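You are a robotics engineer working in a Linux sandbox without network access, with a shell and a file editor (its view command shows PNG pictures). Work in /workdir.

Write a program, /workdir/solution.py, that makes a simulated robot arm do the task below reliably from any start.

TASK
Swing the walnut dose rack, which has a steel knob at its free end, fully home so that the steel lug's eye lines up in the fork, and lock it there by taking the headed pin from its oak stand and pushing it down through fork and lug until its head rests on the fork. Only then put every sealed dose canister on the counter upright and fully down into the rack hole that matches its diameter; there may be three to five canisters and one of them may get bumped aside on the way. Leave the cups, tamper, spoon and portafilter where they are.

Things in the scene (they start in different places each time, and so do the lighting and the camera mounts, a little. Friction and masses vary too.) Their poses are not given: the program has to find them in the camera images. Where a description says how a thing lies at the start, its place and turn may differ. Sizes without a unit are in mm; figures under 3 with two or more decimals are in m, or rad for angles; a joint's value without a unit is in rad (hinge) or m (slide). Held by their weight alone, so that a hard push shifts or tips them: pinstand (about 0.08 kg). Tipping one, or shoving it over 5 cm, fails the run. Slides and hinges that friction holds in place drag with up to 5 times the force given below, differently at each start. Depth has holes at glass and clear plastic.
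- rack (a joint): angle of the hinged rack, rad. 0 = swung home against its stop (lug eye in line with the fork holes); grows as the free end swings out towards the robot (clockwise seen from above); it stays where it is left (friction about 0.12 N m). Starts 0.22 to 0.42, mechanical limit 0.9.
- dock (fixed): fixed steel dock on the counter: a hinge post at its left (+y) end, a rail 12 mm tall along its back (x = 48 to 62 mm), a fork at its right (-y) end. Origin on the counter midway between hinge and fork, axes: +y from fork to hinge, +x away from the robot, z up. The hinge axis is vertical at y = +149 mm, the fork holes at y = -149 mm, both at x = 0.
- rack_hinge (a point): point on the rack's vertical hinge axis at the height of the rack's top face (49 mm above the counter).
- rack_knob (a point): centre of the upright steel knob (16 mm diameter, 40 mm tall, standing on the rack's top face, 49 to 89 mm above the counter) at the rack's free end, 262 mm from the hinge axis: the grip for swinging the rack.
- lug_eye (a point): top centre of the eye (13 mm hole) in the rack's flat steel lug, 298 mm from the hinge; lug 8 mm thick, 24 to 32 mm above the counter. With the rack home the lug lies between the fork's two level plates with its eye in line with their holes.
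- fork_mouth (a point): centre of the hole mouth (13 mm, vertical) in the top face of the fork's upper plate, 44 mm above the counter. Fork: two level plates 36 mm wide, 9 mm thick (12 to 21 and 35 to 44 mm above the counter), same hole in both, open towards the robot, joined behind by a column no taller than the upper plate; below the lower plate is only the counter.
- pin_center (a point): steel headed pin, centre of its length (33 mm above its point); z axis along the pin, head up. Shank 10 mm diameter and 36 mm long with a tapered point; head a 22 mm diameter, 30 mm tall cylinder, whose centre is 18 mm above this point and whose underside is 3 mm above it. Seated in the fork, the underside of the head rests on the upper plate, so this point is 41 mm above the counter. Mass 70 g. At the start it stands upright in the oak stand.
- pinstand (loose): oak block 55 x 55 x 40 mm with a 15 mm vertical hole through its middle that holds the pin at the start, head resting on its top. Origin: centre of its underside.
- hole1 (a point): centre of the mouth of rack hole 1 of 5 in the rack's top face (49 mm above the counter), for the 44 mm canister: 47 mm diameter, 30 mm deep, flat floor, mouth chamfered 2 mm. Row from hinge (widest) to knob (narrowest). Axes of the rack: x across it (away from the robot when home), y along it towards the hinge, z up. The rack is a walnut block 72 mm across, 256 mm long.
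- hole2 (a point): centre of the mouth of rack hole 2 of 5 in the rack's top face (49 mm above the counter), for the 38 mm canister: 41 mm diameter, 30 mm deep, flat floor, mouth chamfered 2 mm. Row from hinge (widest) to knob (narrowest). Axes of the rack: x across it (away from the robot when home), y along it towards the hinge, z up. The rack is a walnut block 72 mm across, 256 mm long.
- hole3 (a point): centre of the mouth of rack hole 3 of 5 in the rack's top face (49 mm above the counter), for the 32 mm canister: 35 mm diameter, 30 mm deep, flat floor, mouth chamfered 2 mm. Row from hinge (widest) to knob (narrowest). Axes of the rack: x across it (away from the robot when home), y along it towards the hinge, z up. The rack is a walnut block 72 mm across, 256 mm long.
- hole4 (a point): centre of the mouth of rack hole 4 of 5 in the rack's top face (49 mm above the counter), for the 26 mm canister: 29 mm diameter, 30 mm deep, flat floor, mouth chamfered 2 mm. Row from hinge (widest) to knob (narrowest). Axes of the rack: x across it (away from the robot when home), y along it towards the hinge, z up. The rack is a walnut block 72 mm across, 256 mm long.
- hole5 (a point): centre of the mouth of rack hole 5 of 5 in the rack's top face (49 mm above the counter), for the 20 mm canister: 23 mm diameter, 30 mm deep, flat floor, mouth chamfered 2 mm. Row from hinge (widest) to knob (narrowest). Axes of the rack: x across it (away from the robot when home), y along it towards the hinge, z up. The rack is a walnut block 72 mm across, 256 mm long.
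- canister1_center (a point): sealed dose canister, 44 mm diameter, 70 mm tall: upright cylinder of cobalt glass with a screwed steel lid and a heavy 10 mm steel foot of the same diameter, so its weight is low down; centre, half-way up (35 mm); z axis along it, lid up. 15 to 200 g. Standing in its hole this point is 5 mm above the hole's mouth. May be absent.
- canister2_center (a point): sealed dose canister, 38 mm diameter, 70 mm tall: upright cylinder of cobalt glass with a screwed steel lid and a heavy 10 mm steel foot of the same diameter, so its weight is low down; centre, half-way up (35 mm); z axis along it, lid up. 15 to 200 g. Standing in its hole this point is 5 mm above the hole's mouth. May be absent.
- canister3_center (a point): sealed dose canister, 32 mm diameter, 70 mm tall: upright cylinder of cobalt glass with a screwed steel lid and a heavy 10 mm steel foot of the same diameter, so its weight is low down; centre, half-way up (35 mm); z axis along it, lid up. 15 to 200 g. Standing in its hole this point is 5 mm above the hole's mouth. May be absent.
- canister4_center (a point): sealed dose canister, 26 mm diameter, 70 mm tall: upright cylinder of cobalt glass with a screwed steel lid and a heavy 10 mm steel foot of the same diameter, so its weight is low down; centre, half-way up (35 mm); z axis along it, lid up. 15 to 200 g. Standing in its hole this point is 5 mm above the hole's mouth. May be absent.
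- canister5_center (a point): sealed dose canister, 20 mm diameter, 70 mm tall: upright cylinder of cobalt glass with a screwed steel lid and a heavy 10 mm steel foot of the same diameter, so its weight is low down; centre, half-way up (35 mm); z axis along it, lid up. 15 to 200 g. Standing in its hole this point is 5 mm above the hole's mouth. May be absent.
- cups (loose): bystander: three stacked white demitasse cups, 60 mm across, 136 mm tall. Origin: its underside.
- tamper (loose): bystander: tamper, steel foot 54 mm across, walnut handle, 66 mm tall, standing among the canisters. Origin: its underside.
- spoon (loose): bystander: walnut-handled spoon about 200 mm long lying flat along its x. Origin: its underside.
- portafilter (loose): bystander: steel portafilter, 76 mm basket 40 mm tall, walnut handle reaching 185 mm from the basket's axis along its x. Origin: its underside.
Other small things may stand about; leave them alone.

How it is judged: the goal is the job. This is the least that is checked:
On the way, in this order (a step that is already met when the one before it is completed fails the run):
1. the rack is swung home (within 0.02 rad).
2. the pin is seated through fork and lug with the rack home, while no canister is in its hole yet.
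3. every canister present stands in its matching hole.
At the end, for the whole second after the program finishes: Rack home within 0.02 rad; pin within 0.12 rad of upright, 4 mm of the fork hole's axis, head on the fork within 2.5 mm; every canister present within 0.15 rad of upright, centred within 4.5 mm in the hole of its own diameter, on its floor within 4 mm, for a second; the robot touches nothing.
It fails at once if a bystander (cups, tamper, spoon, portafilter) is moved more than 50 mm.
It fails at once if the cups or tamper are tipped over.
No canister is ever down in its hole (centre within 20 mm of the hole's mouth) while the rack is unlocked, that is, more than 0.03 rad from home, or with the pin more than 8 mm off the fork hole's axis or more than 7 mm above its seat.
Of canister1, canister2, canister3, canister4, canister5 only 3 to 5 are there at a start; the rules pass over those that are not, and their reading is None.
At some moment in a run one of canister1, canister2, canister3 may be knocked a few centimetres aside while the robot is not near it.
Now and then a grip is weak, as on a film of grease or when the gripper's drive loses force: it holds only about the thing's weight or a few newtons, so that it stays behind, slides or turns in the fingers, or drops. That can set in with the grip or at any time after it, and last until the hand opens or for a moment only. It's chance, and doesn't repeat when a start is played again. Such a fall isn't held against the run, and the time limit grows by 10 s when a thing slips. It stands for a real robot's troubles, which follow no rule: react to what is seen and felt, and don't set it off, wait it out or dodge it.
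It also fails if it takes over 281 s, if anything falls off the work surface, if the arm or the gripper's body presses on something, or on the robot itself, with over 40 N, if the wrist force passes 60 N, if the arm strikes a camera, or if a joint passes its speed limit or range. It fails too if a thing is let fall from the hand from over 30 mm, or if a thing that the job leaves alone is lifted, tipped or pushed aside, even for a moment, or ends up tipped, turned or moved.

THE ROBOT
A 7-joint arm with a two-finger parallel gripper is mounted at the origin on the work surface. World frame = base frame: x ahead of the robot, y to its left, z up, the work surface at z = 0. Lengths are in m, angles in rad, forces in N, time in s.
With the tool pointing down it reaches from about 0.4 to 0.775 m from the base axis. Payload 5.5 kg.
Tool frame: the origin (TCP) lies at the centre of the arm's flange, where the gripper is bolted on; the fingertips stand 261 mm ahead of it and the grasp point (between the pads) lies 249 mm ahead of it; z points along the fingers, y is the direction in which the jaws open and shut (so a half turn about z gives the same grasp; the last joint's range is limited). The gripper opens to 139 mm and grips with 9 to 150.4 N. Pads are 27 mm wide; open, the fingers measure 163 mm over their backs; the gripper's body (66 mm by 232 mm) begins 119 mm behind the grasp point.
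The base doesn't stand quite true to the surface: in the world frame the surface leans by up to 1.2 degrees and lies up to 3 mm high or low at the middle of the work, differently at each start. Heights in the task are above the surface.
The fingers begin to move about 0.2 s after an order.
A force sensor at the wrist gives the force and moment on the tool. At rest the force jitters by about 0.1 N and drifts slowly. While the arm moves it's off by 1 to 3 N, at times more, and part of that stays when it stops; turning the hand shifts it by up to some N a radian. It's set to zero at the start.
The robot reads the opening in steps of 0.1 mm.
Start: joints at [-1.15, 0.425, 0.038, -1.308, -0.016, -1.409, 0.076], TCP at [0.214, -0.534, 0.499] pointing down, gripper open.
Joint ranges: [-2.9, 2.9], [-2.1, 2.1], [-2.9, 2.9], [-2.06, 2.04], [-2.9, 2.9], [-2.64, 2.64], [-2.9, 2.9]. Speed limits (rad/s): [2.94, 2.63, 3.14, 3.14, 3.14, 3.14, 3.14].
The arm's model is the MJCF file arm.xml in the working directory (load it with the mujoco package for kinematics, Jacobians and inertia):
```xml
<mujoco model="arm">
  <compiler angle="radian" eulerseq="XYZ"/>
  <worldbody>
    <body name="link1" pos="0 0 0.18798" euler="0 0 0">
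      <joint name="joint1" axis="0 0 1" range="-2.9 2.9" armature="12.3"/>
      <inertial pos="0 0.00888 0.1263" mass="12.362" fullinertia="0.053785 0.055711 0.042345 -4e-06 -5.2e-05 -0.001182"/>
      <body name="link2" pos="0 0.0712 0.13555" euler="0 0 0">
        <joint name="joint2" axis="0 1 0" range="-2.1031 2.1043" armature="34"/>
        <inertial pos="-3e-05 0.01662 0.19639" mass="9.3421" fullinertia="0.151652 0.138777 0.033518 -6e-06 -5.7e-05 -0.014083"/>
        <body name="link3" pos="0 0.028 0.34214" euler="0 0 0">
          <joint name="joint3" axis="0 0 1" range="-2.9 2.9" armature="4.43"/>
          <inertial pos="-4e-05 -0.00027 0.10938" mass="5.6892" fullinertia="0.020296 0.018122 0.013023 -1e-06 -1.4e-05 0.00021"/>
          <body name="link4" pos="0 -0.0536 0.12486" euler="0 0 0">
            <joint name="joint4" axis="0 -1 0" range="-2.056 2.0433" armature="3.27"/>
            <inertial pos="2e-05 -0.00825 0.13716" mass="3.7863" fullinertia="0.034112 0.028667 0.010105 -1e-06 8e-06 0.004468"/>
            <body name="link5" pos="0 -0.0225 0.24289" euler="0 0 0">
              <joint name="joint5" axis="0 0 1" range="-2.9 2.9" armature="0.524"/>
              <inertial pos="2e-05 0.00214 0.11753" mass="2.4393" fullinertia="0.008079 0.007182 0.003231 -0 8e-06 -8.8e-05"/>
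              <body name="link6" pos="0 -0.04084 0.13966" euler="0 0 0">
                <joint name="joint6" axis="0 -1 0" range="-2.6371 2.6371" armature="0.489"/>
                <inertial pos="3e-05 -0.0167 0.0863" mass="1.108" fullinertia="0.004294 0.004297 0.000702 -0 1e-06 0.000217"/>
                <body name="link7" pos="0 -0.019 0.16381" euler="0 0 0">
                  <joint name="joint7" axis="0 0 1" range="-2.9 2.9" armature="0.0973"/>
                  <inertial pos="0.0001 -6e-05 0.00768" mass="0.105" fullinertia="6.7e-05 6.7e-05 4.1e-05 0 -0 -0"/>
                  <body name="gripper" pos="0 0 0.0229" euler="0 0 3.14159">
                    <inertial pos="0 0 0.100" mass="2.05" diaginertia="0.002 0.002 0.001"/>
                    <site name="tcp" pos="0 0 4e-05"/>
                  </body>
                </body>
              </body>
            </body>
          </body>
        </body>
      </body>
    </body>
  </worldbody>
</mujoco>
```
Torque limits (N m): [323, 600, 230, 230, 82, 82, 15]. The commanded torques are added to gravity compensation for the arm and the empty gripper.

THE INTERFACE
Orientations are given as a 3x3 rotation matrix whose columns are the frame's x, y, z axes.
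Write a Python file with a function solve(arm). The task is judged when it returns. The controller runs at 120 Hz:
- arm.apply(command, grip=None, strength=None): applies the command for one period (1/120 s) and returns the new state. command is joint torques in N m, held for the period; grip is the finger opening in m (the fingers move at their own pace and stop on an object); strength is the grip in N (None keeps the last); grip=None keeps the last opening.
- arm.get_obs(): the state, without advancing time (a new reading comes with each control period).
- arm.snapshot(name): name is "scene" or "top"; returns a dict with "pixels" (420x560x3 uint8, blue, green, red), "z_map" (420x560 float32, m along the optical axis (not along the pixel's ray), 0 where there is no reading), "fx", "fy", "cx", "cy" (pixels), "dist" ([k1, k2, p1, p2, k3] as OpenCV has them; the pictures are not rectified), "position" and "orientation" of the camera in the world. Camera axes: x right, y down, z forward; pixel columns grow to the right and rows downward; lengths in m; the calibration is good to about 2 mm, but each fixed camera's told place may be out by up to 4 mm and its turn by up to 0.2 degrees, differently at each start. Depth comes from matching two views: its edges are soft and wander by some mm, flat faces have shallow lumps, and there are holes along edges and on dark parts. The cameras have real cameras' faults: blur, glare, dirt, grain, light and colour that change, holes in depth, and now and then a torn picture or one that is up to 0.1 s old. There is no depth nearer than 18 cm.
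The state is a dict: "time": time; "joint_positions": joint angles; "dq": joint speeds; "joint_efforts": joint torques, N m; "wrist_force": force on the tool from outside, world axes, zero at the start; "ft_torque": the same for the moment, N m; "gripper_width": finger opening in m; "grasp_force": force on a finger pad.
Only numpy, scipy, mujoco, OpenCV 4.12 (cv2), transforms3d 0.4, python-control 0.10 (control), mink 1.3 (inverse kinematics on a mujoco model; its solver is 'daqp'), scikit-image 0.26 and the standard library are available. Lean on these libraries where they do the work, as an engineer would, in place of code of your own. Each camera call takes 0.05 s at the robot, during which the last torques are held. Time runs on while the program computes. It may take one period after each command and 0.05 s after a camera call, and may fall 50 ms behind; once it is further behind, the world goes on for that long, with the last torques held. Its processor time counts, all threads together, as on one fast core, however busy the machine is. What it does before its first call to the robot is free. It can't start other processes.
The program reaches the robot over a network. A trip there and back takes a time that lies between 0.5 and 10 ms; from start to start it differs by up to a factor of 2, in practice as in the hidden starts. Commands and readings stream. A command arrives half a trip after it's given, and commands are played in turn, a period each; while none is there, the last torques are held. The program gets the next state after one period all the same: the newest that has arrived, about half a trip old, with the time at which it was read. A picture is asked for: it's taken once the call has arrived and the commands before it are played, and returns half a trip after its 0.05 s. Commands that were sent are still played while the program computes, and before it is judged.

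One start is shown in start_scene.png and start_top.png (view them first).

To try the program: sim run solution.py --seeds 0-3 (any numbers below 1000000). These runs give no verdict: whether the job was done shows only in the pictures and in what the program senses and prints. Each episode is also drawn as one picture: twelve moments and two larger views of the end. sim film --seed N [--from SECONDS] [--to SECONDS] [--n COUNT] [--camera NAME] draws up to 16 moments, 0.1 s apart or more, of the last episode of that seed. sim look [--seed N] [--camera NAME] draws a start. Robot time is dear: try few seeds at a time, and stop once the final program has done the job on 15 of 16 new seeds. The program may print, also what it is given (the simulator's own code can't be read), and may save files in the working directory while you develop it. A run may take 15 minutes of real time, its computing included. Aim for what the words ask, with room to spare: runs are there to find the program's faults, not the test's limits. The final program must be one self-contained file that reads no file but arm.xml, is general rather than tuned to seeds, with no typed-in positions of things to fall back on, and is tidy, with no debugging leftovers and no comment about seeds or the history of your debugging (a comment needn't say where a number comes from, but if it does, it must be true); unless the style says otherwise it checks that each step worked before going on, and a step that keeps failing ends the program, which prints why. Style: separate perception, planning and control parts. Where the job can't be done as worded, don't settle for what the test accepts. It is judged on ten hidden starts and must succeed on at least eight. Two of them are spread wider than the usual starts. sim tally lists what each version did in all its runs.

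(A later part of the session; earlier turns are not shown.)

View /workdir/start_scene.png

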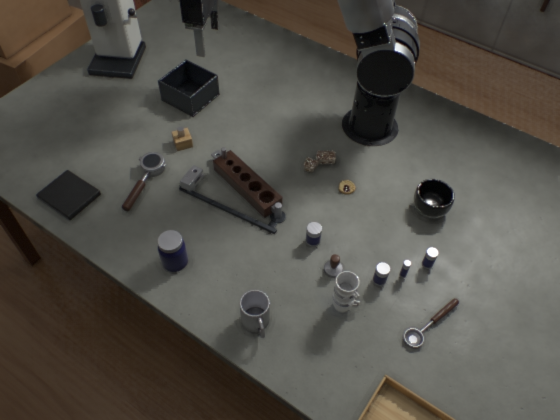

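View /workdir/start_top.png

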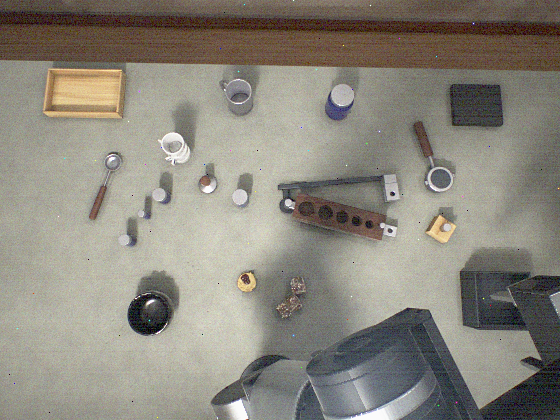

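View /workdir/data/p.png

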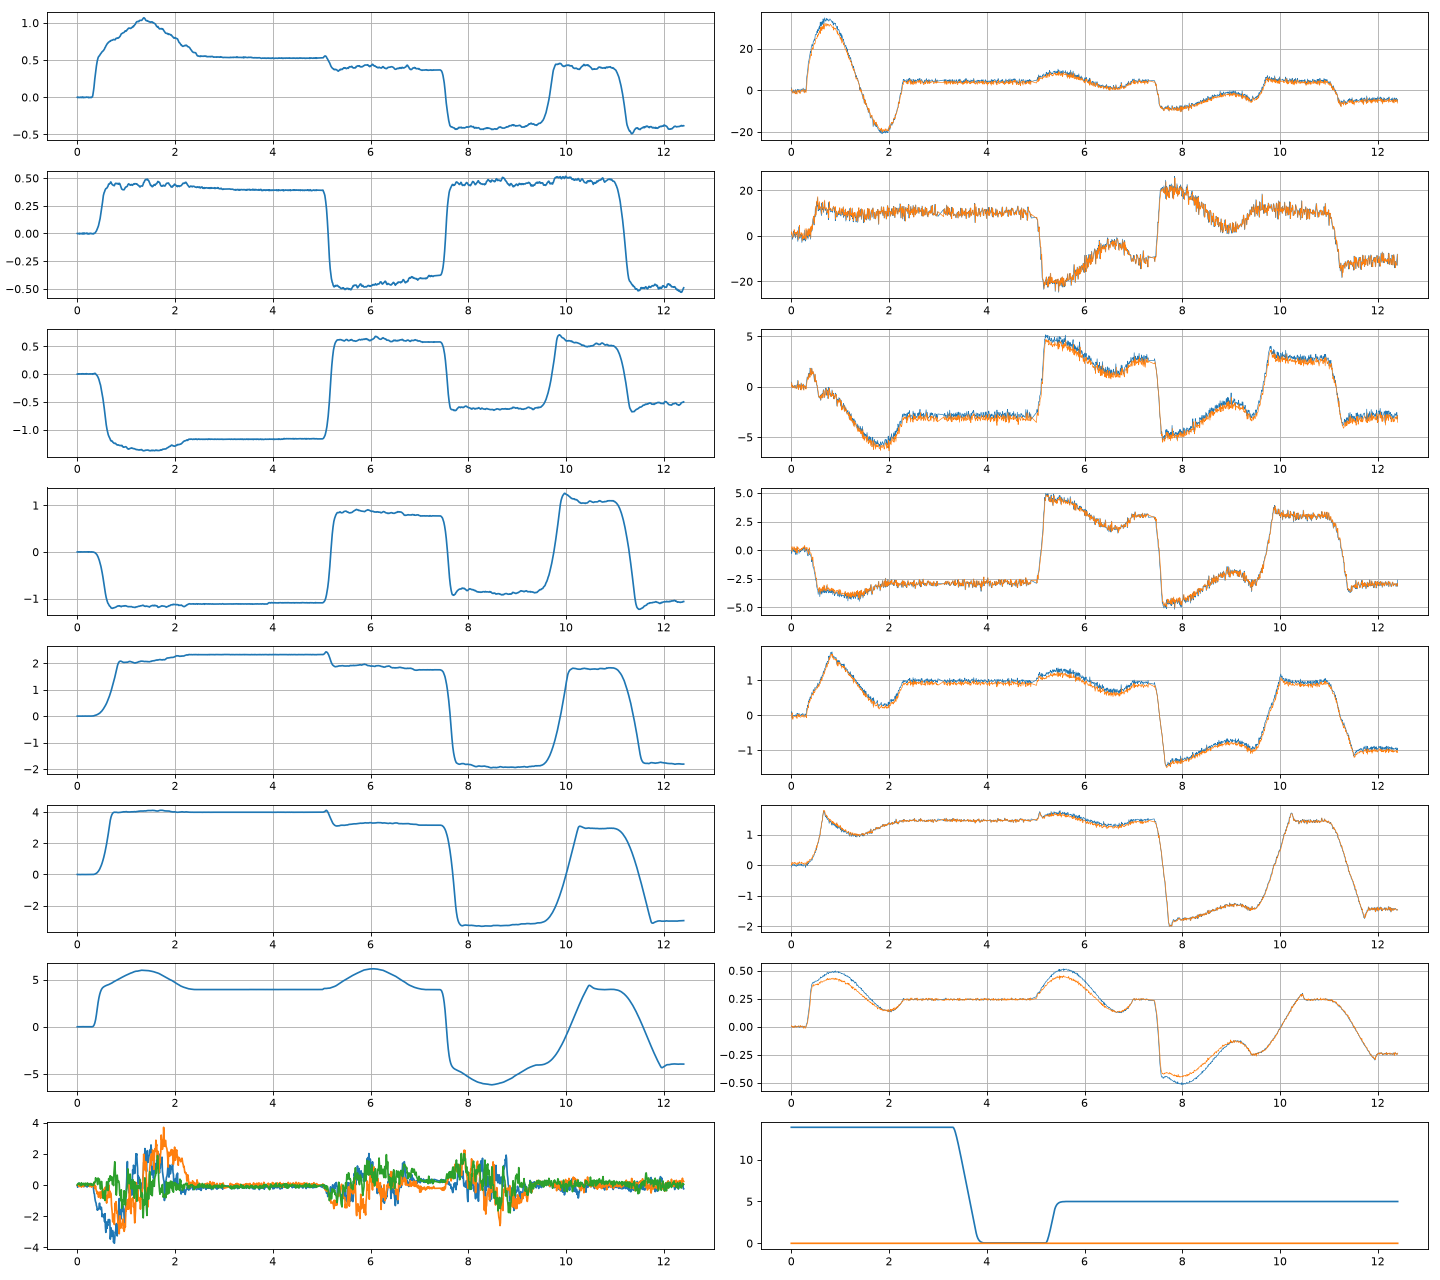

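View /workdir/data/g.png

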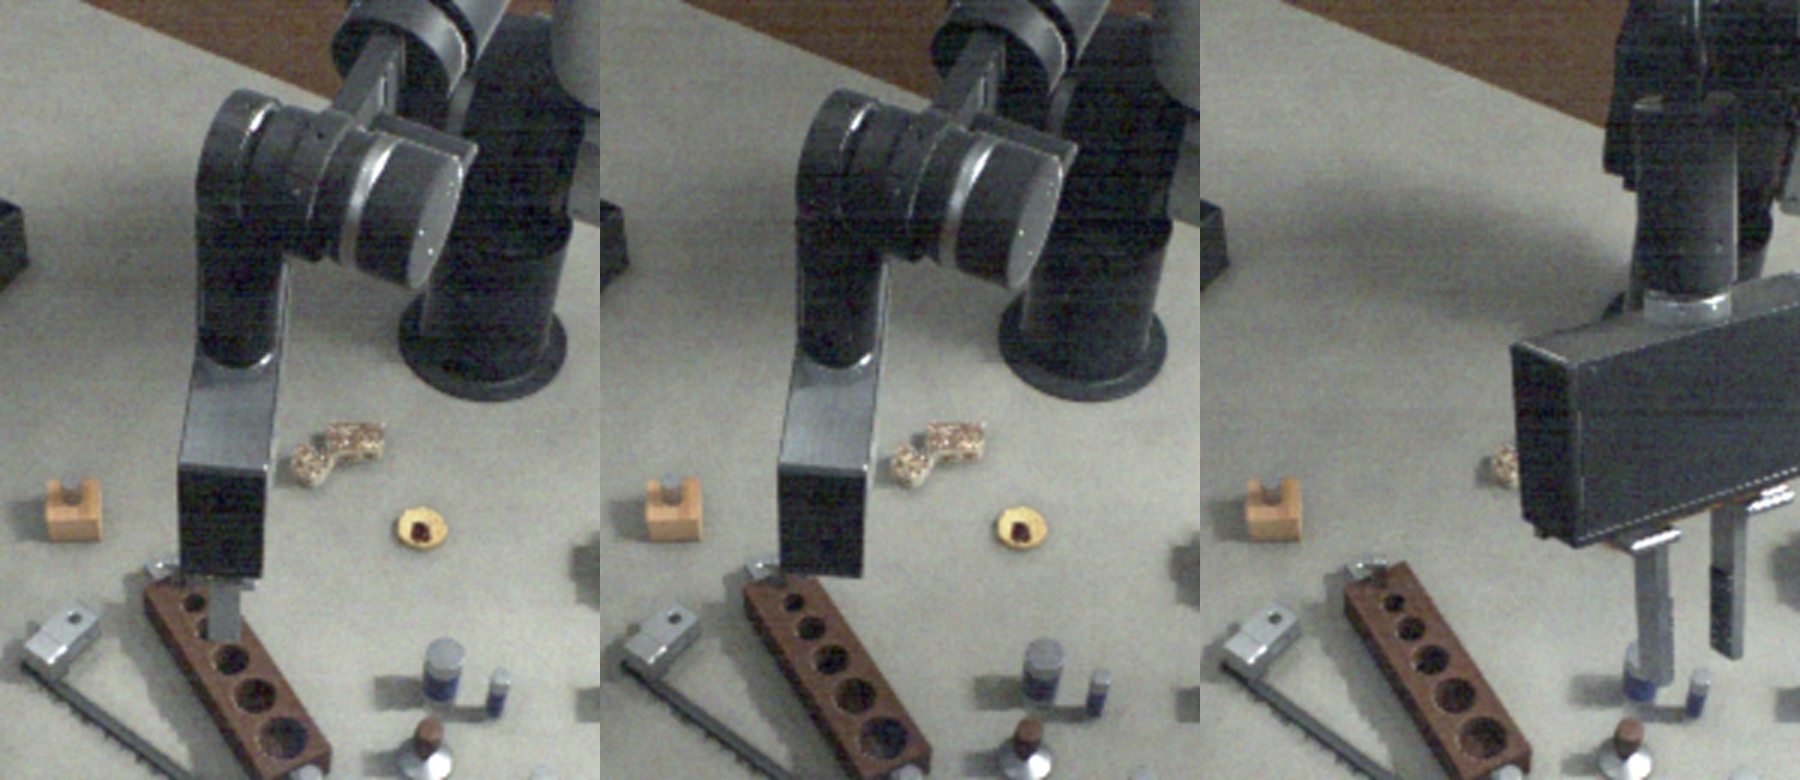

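```bash
cd /workdir; cat > dev/p2.py <<'E'
import pickle,numpy as np,cv2,sys
sys.path.insert(0,'dev');from v import cloud
L,pics=pickle.load(open('data/ctl.pkl','rb'))
for j in (0,1,3,5):
    u=np.diff(L[:,29+j]);y=np.diff(L[:,36+j]);n=len(u)
    A=np.stack([u[5-k:n-k] for k in range(5)],1);print(np.linalg.lstsq(A,y[5:],rcond=None)[0].round(2))
print(L[300:340,15:22].std(0),L[300:340,22:29].std(0),L[300:340,43:49].std(0),L[1200:1300,43:49].std(0))
ims=[]
for i in range(3):
    d=pickle.load(open(f'data/cap{i}.pkl','rb'))
    for n in ('scene','top'):
        S=d[n];Z=np.array([s['z_map'] for s in S]);Z[Z==0]=np.nan
        P=cloud(S[0],np.nanmedian(Z,0)).reshape(-1,3);P=P[(P[:,0]>.3)&(P[:,0]<.8)&(abs(P[:,1])<.5)&(abs(P[:,2])<.03)]
        A=np.c_[P[:,0]-.55,P[:,1],np.ones(len(P))];k=np.ones(len(P),bool)
        for it in range(8):
            c=np.linalg.lstsq(A[k],P[k,2],rcond=None)[0];r=P[:,2]-A@c;k=abs(r)<2.2*r[k].std()
        A2=np.c_[A,A[:,0]**2,A[:,1]**2,A[:,0]*A[:,1]]
        print(i,n,c.round(4),r[k].std().round(4),np.linalg.lstsq(A2[k],P[k,2],rcond=None)[0].round(4))
    im=np.mean([s['pixels'] for s in S],0).astype(np.uint8);s=S[0]
    x,y=np.mgrid[.72:.48:-.0005,.2:-.35:-.0005]
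    p=(np.stack([x,y,c[0]*(x-.55)+c[1]*y+.049],-1)-s['position'])@s['orientation']
    ims.append(cv2.remap(im,(p[...,0]/p[...,2]*s['fx']+s['cx']).astype('f'),(p[...,1]/p[...,2]*s['fy']+s['cy']).astype('f'),cv2.INTER_CUBIC))
cv2.imwrite('data/g.png',np.vstack(ims))
E
python dev/p2.py 2>/dev/null
```

View /workdir/data/g.png

```text
[ 0.    0.94  0.01 -0.   -0.  ]
[ 0.    0.97  0.01  0.   -0.  ]
[ 0.01  0.93  0.03 -0.   -0.  ]
[ 0.02  0.94  0.03 -0.02 -0.01]
[4.25211603e-06 3.48944200e-06 1.91917762e-06 2.20647044e-06
 2.05915579e-06 2.12214227e-06 1.70742601e-06] [0.00098949 0.00087884 0.00087691 0.00094074 0.00101356 0.0009164
 0.00111014] [0.07100011 0.07648426 0.07802868 0.00698959 0.00431318 0.00374087] [0.12358072 0.15270897 0.13064797 0.01198948 0.00698708 0.00366915]
0 scene [-0.0032  0.0148  0.0076] 0.0025 [-0.0027  0.0151  0.0084 -0.0191 -0.0043 -0.0048]
0 top [-0.0006  0.0124  0.0099] 0.0016 [-0.0005  0.0125  0.0098  0.0035 -0.0004  0.0005]
1 scene [ 0.0039  0.017  -0.0072] 0.0023 [ 0.0036  0.0169 -0.0071  0.0009 -0.0015  0.0057]
1 top [ 0.0059  0.0135 -0.0016] 0.0017 [ 0.0059  0.0135 -0.0015 -0.0007 -0.0003  0.    ]
2 scene [-0.0195  0.0024 -0.0087] 0.0024 [-0.0195  0.0026 -0.0084 -0.0021 -0.0029  0.    ]
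2 top [-0.0195  0.0026  0.0007] 0.0017 [-0.0196  0.0025  0.001  -0.0092 -0.0002 -0.0011]
```

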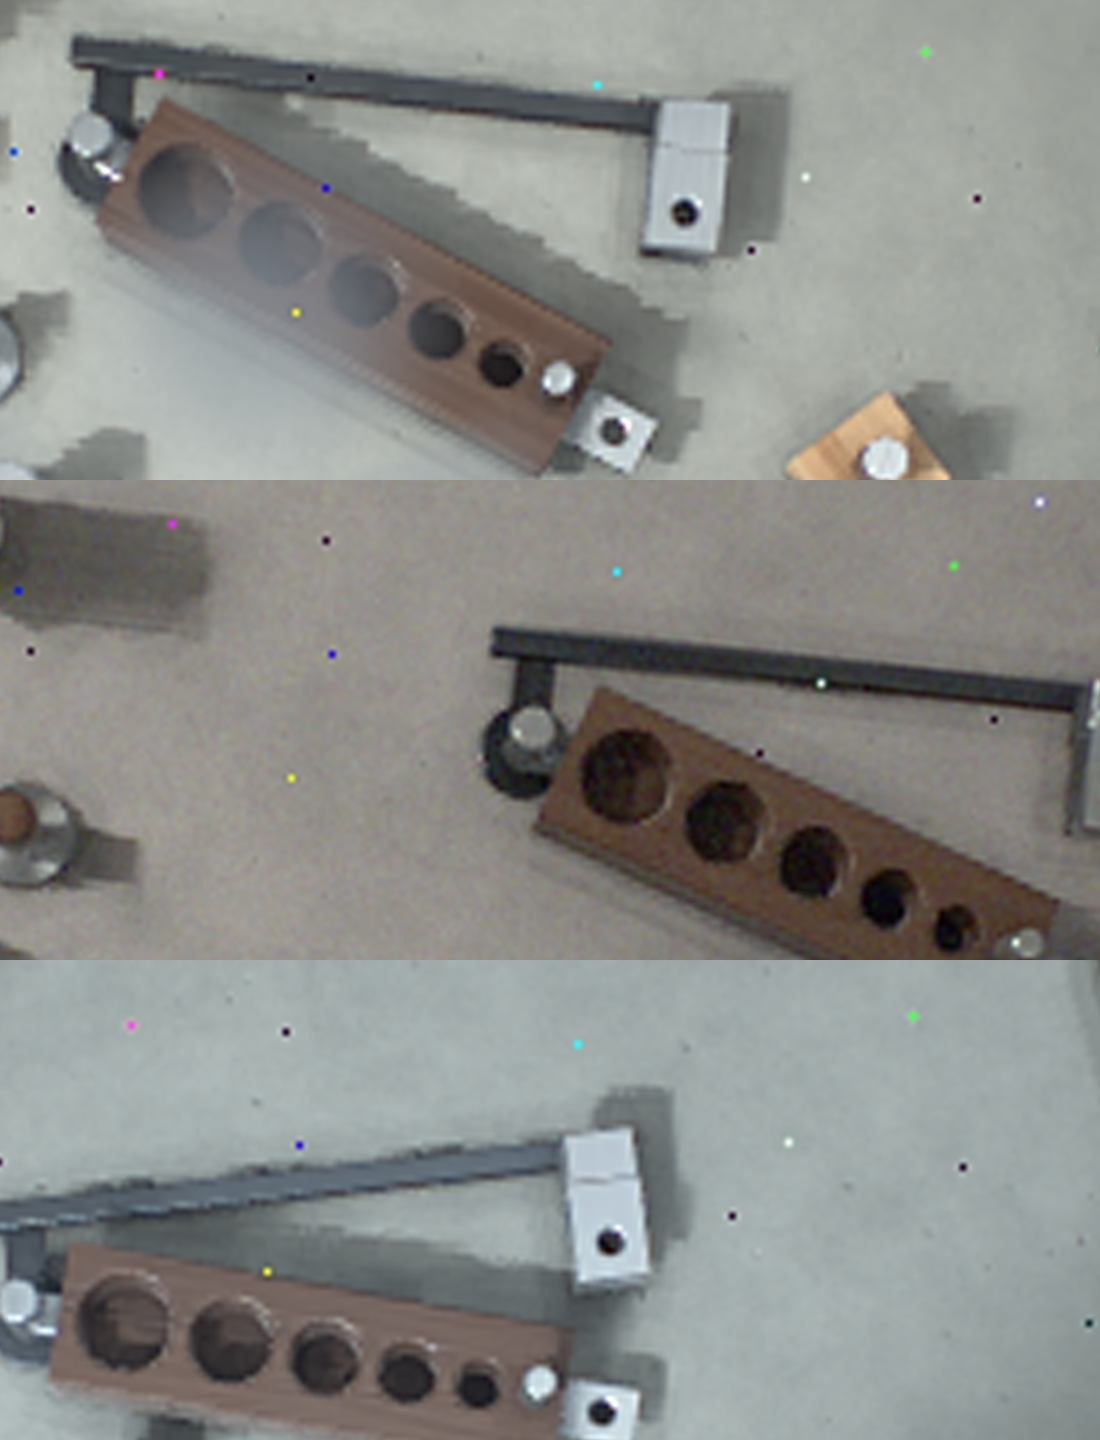

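```bash
cd /workdir; rm data/cap*.pkl; cat > dev/cap.py <<'E'
import numpy as np, pickle
def solve(arm):
    arm.apply(np.zeros(7))
    out={n:[arm.snapshot(n) for i in range(7)] for n in ('top','scene')}
    i=int(out['top'][0]['position'][0]*1e8)%100000
    pickle.dump(out,open(f'/workdir/data/raw{i}.pkl','wb'))
    print('saved',i)
E
sim run dev/cap.py --seeds 0-19 | awk '/^seed.*ran/{s=$2+0} /saved/{print "mv data/raw"$2".pkl data/cap"s".pkl"}' | sh; ls data
python - <<'E'
import pickle,numpy as np,cv2
ims=[]
for i in range(20):
    d=pickle.load(open(f'data/cap{i}.pkl','rb'))
    im=np.median([s['pixels'] for s in d['top']],0).astype(np.uint8)[50:350,30:530].copy()
    cv2.putText(im,str(i),(5,25),0,.8,(0,255,255),2);ims.append(im)
cv2.imwrite('data/g.png',np.vstack([np.hstack(ims[k:k+4]) for k in range(0,20,4)]))
print([ (d['top'][k]['z_map']==d['top'][k+1]['z_map']).mean() for k in range(6)])
E
```

View /workdir/data/g.png

```text
cap0.pkl
cap1.pkl
cap10.pkl
cap11.pkl
cap12.pkl
cap13.pkl
cap14.pkl
cap15.pkl
cap16.pkl
cap17.pkl
cap18.pkl
cap19.pkl
cap2.pkl
cap3.pkl
cap4.pkl
cap5.pkl
cap6.pkl
cap7.pkl
cap8.pkl
cap9.pkl
ctl.pkl
g.png
p.png
v0scene.png
v0top.png
v1scene.png
v1top.png
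v2scene.png
v2top.png
[np.float64(0.031917517006802724), np.float64(0.031186224489795918), np.float64(0.03218962585034014), np.float64(0.03214285714285714), np.float64(0.031947278911564625), np.float64(0.03127125850340136)]
```

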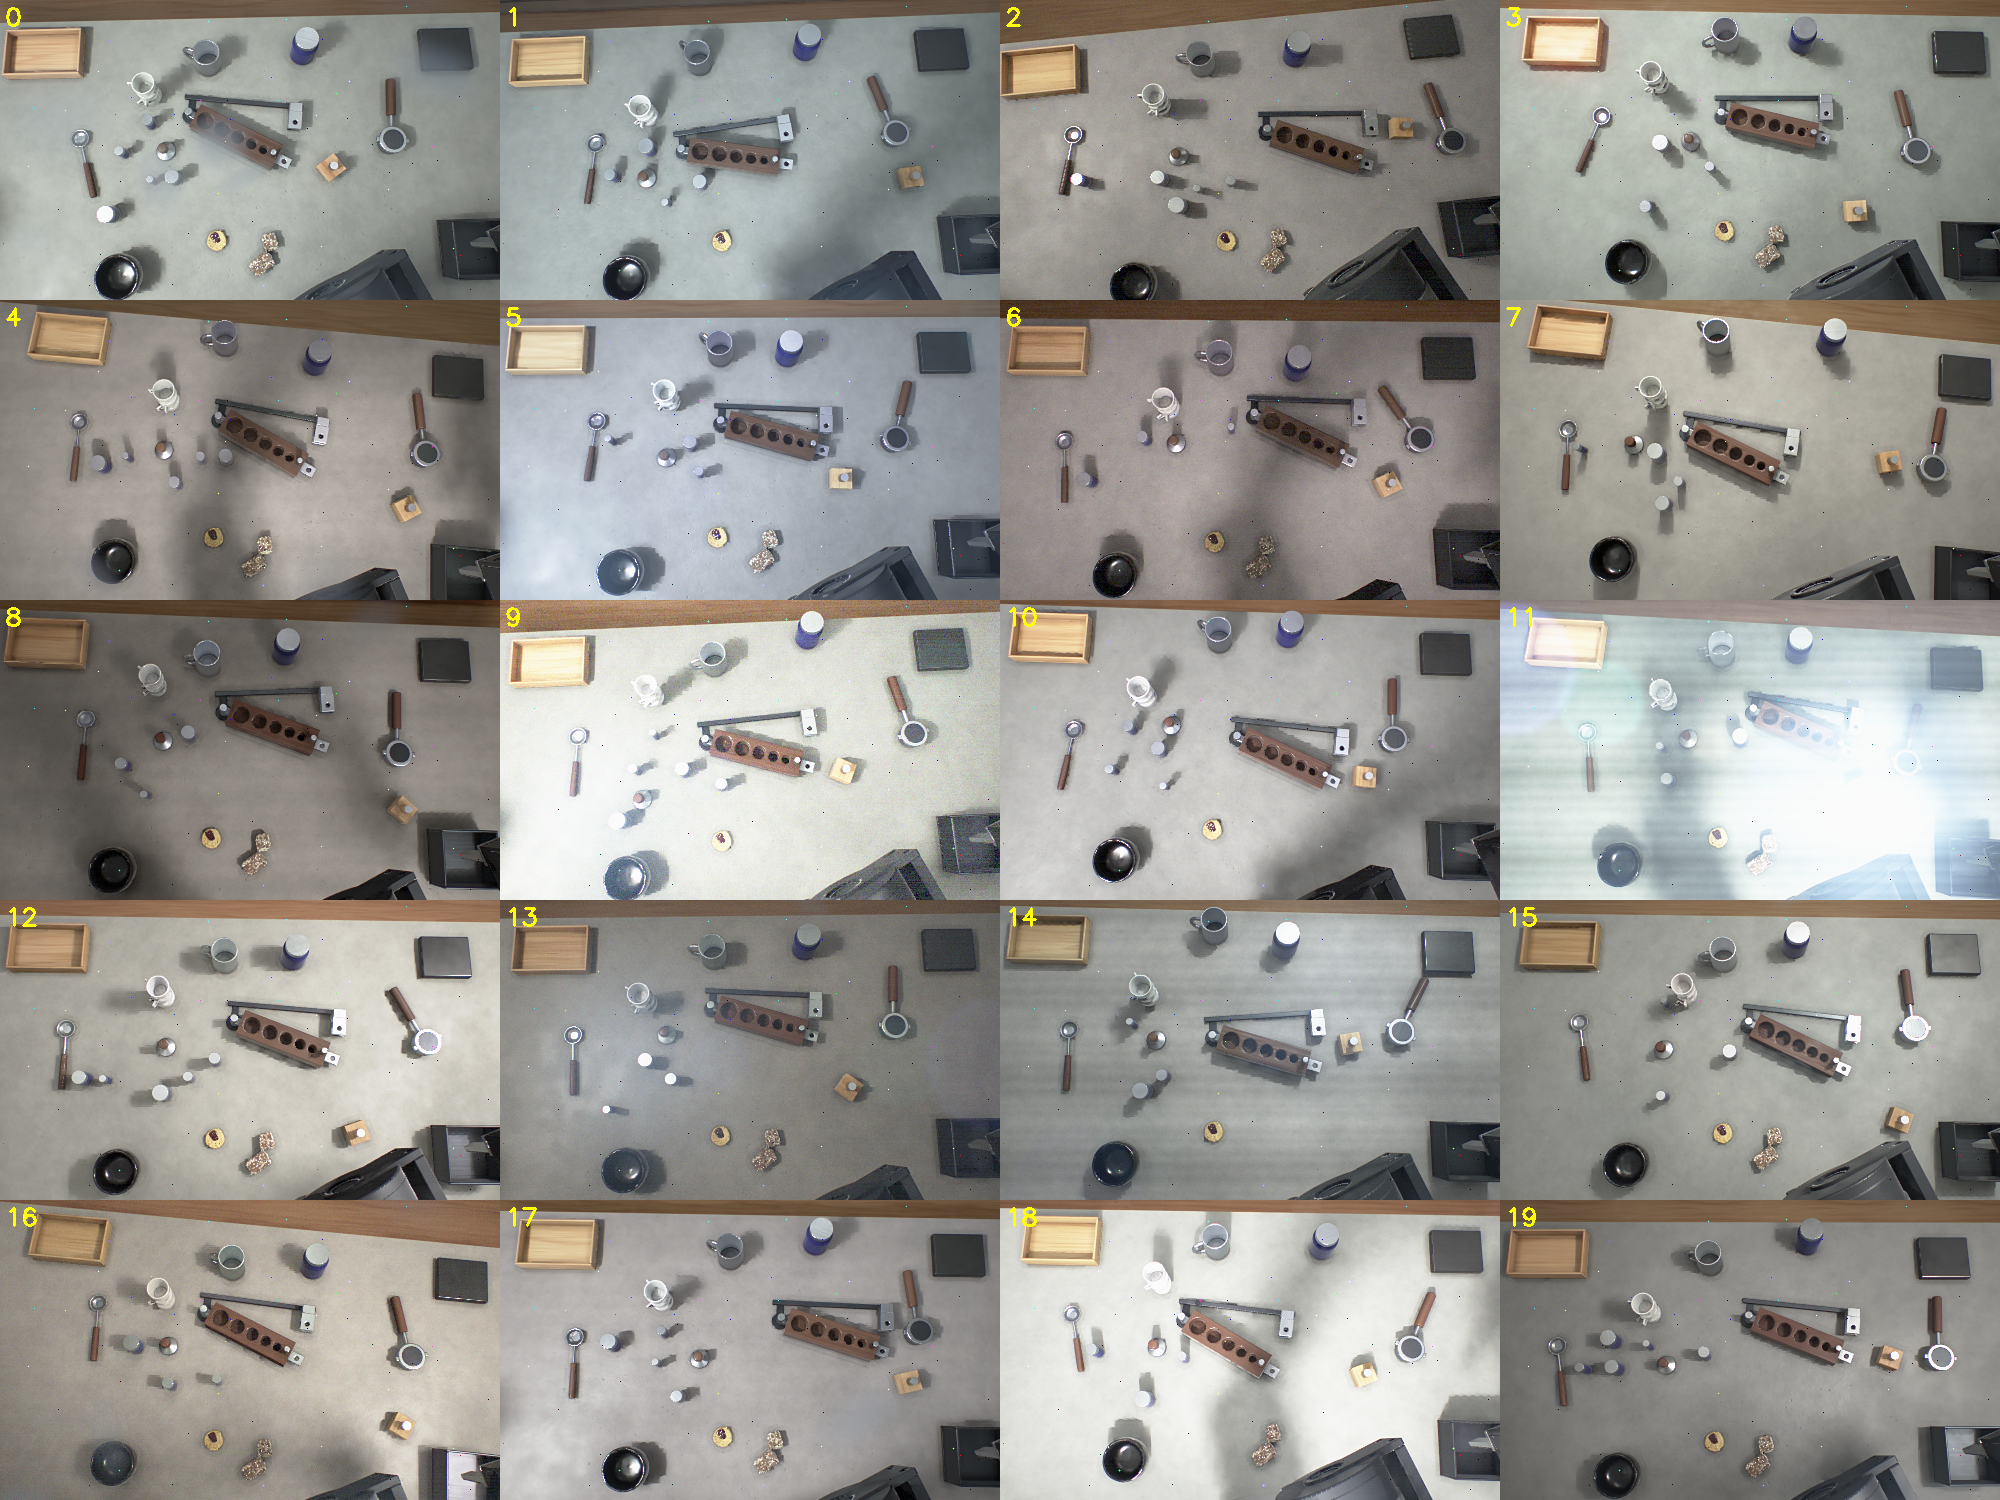

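```bash
cd /workdir; python - <<'E' 2>/dev/null
import pickle,numpy as np,cv2,sys
sys.path.insert(0,'dev');from v import cloud
rows=[]
for i in (11,15,9,18,19):
    d=pickle.load(open(f'data/cap{i}.pkl','rb'));r=[]
    for n,(x0,y0) in (('top',(70,80)),('scene',(110,115))):
        S=d[n];im=np.median([s['pixels'] for s in S],0).astype(np.uint8)
        Z=np.array([s['z_map'] for s in S]);Z[Z==0]=np.nan
        h=cloud(S[0],np.nanmedian(Z,0))[...,2]
        hc=cv2.applyColorMap(np.clip((np.nan_to_num(h)+.02)/.12*255,0,255).astype(np.uint8),cv2.COLORMAP_TURBO);hc[np.isnan(h)]=0
        r+=[cv2.resize(a[y0:y0+210,x0:x0+370],None,fx=1.35,fy=1.35) for a in (im,hc)]
    rows.append(np.hstack(r))
cv2.imwrite('data/g.png',np.vstack(rows))
ims=[]
for i in range(20):
    d=pickle.load(open(f'data/cap{i}.pkl','rb'))
    im=np.median([s['pixels'] for s in d['scene']],0).astype(np.uint8)[100:370,90:500].copy()
    cv2.putText(im,str(i),(5,25),0,.8,(0,255,255),2);ims.append(im)
cv2.imwrite('data/p.png',np.vstack([np.hstack(ims[k:k+4]) for k in range(0,20,4)]))
E
```

View /workdir/data/g.png

View /workdir/data/p.png

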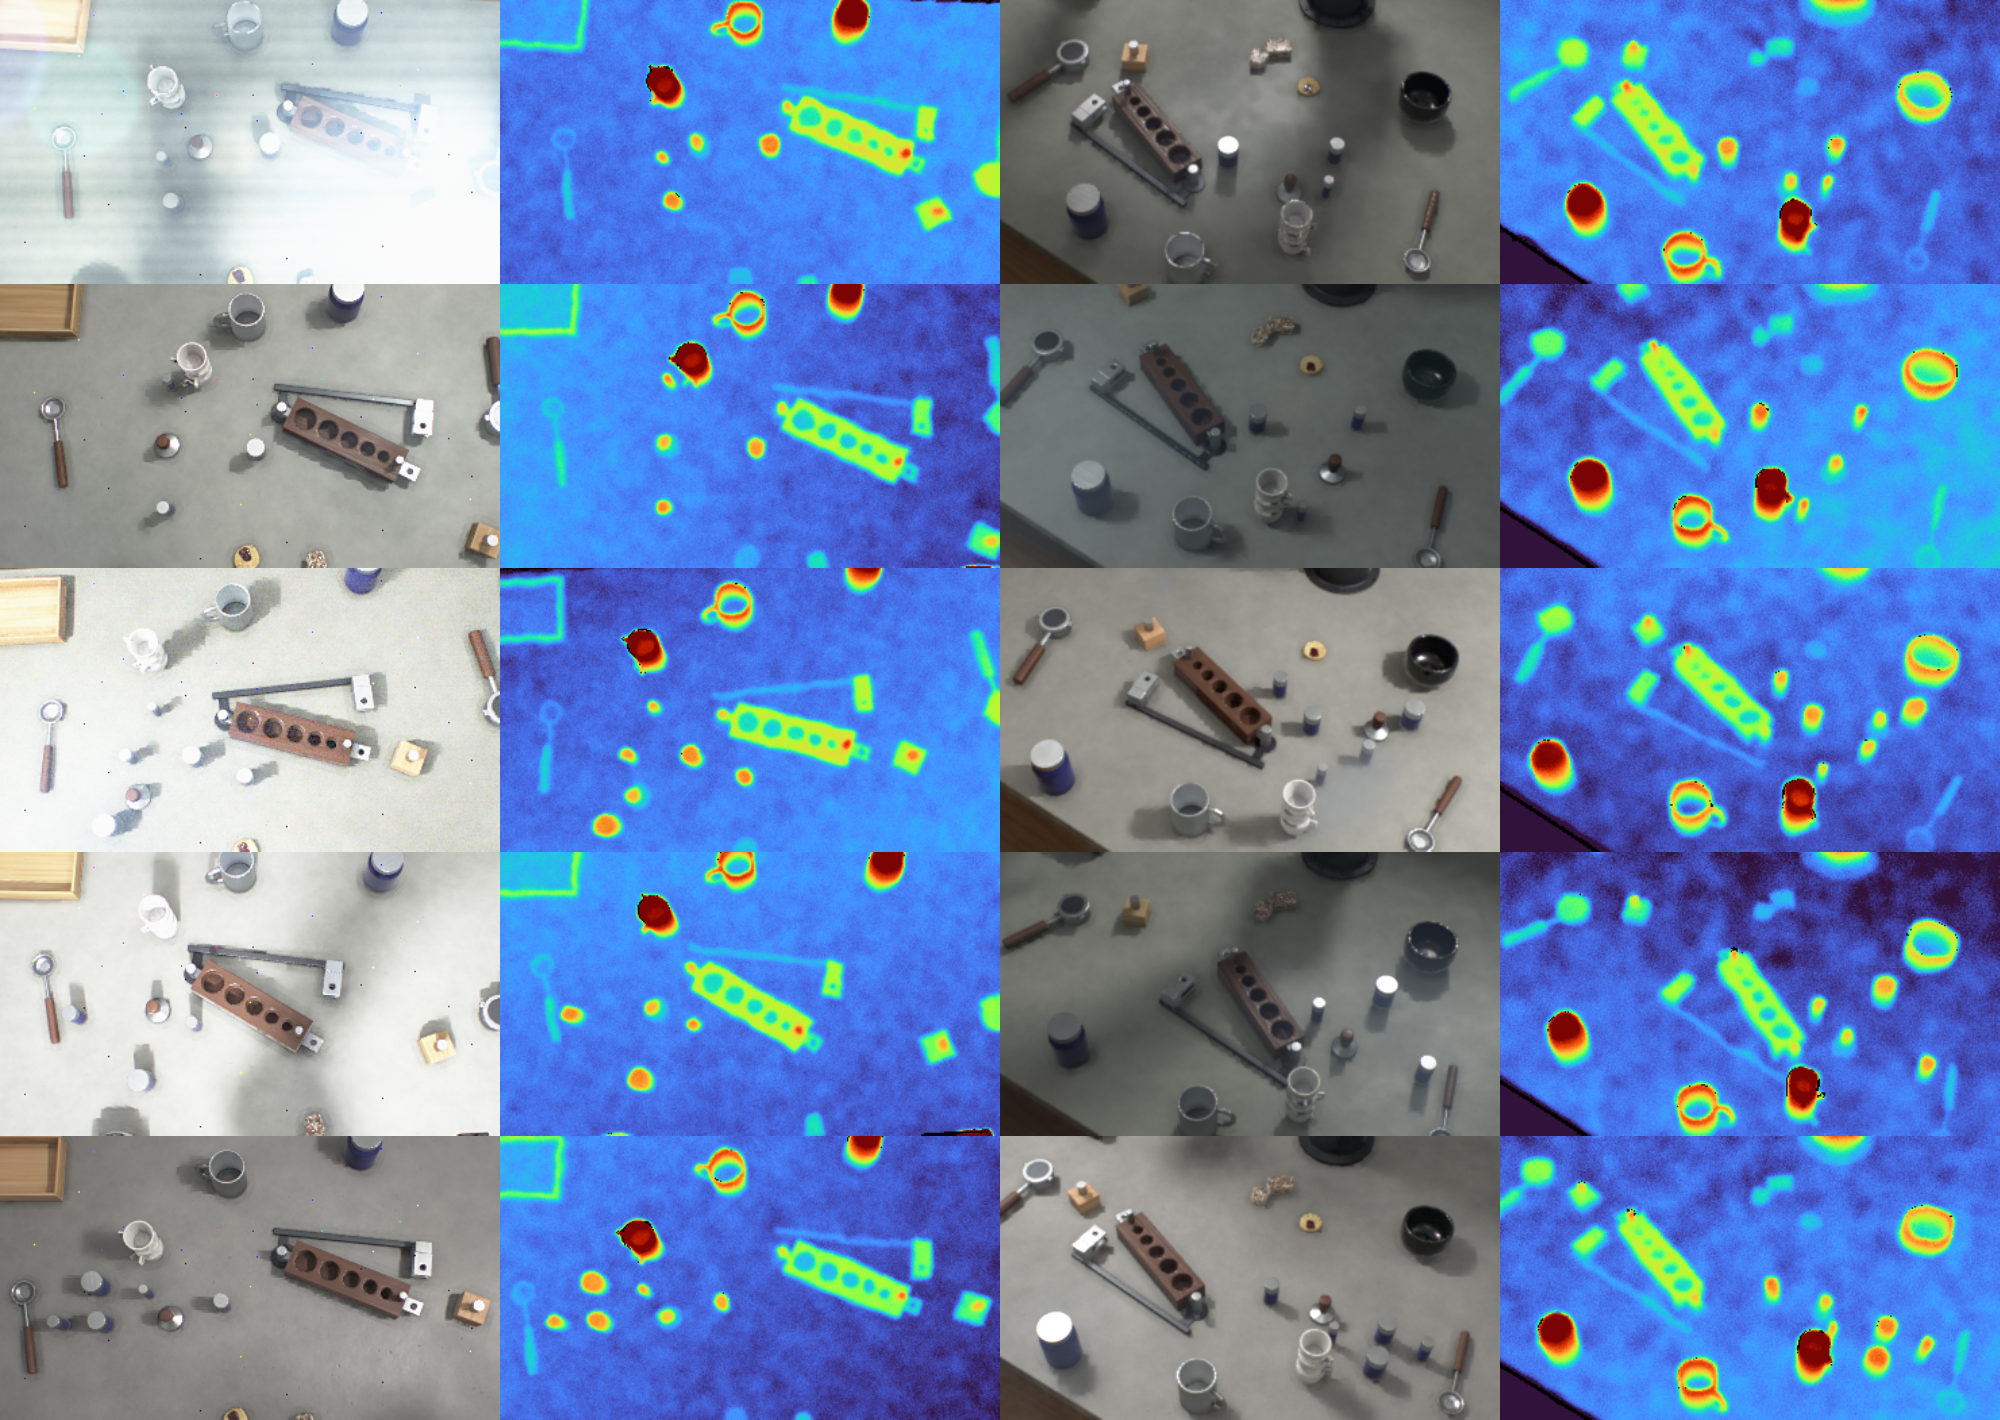

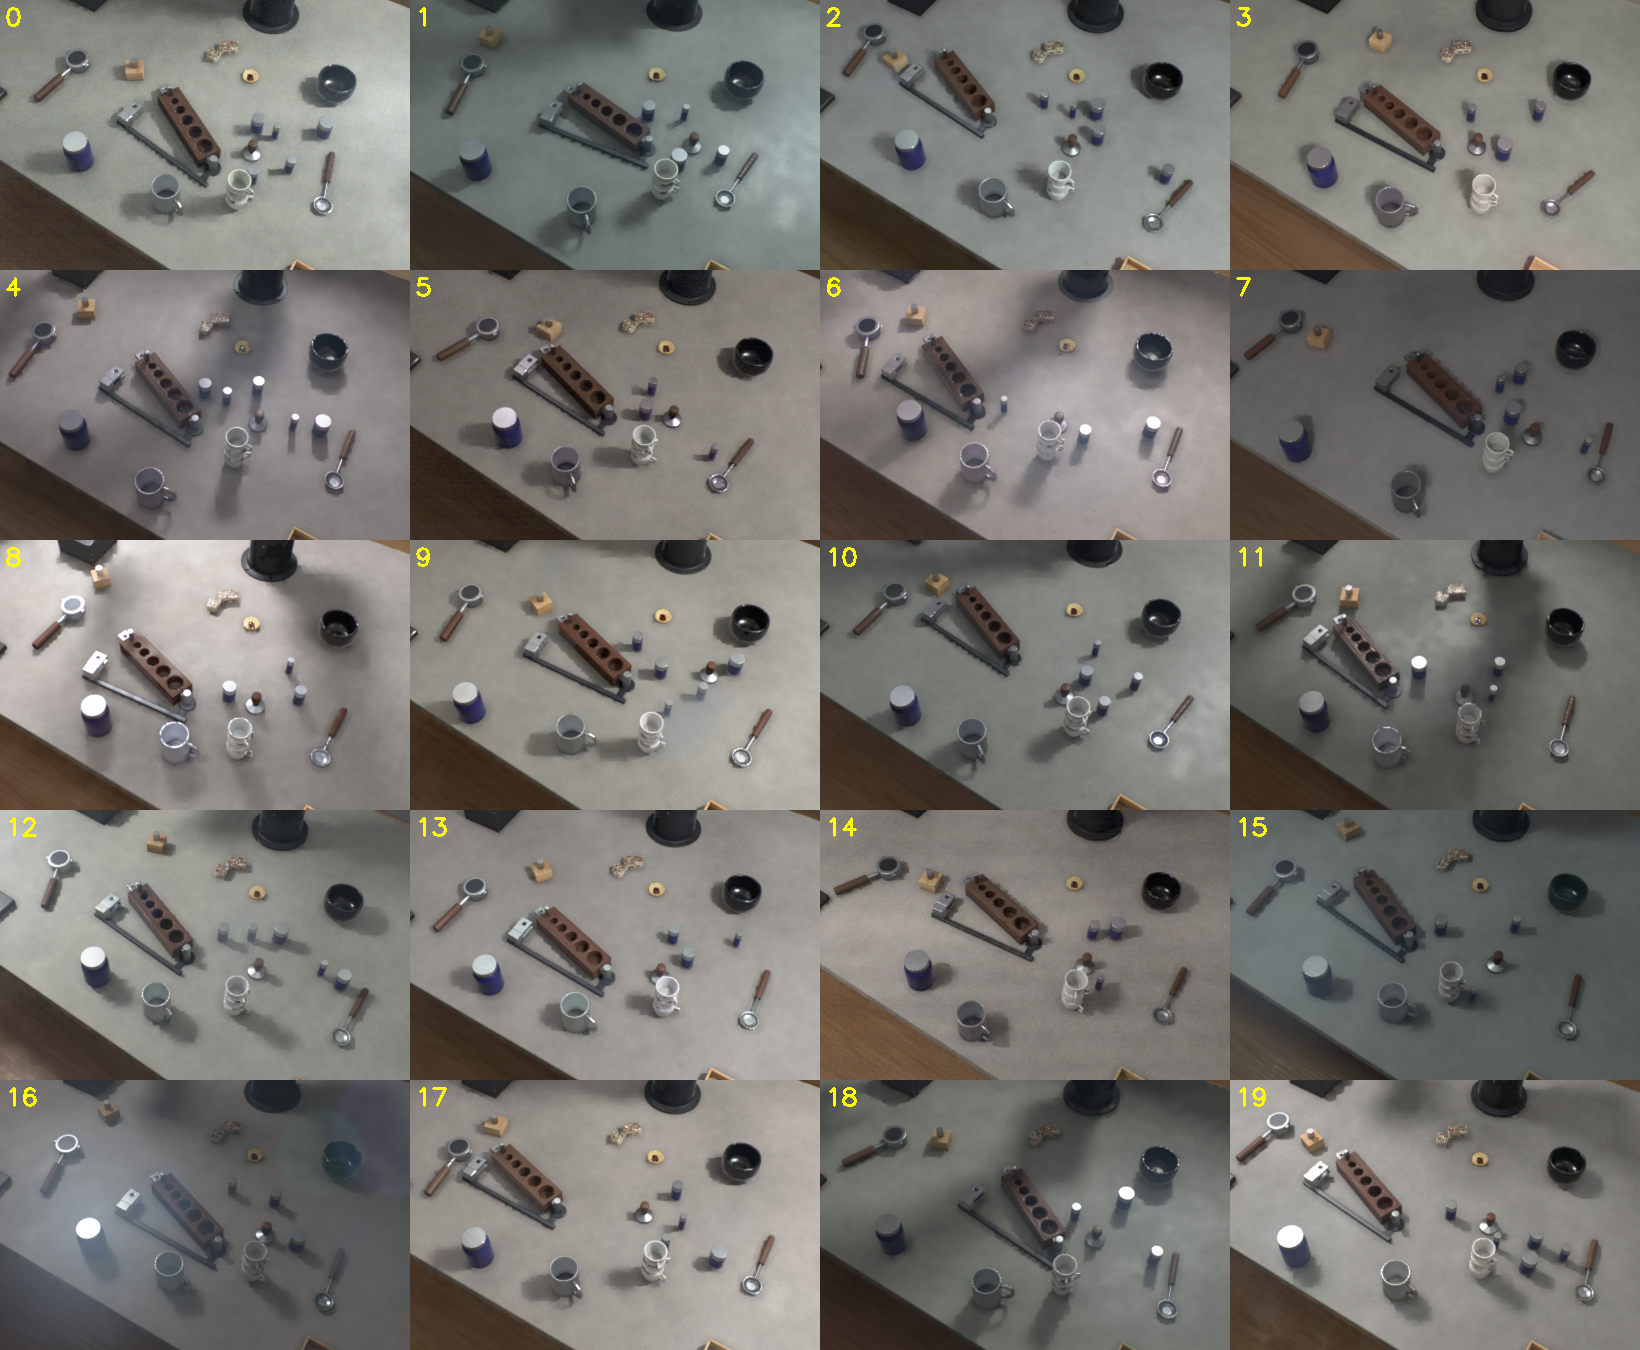

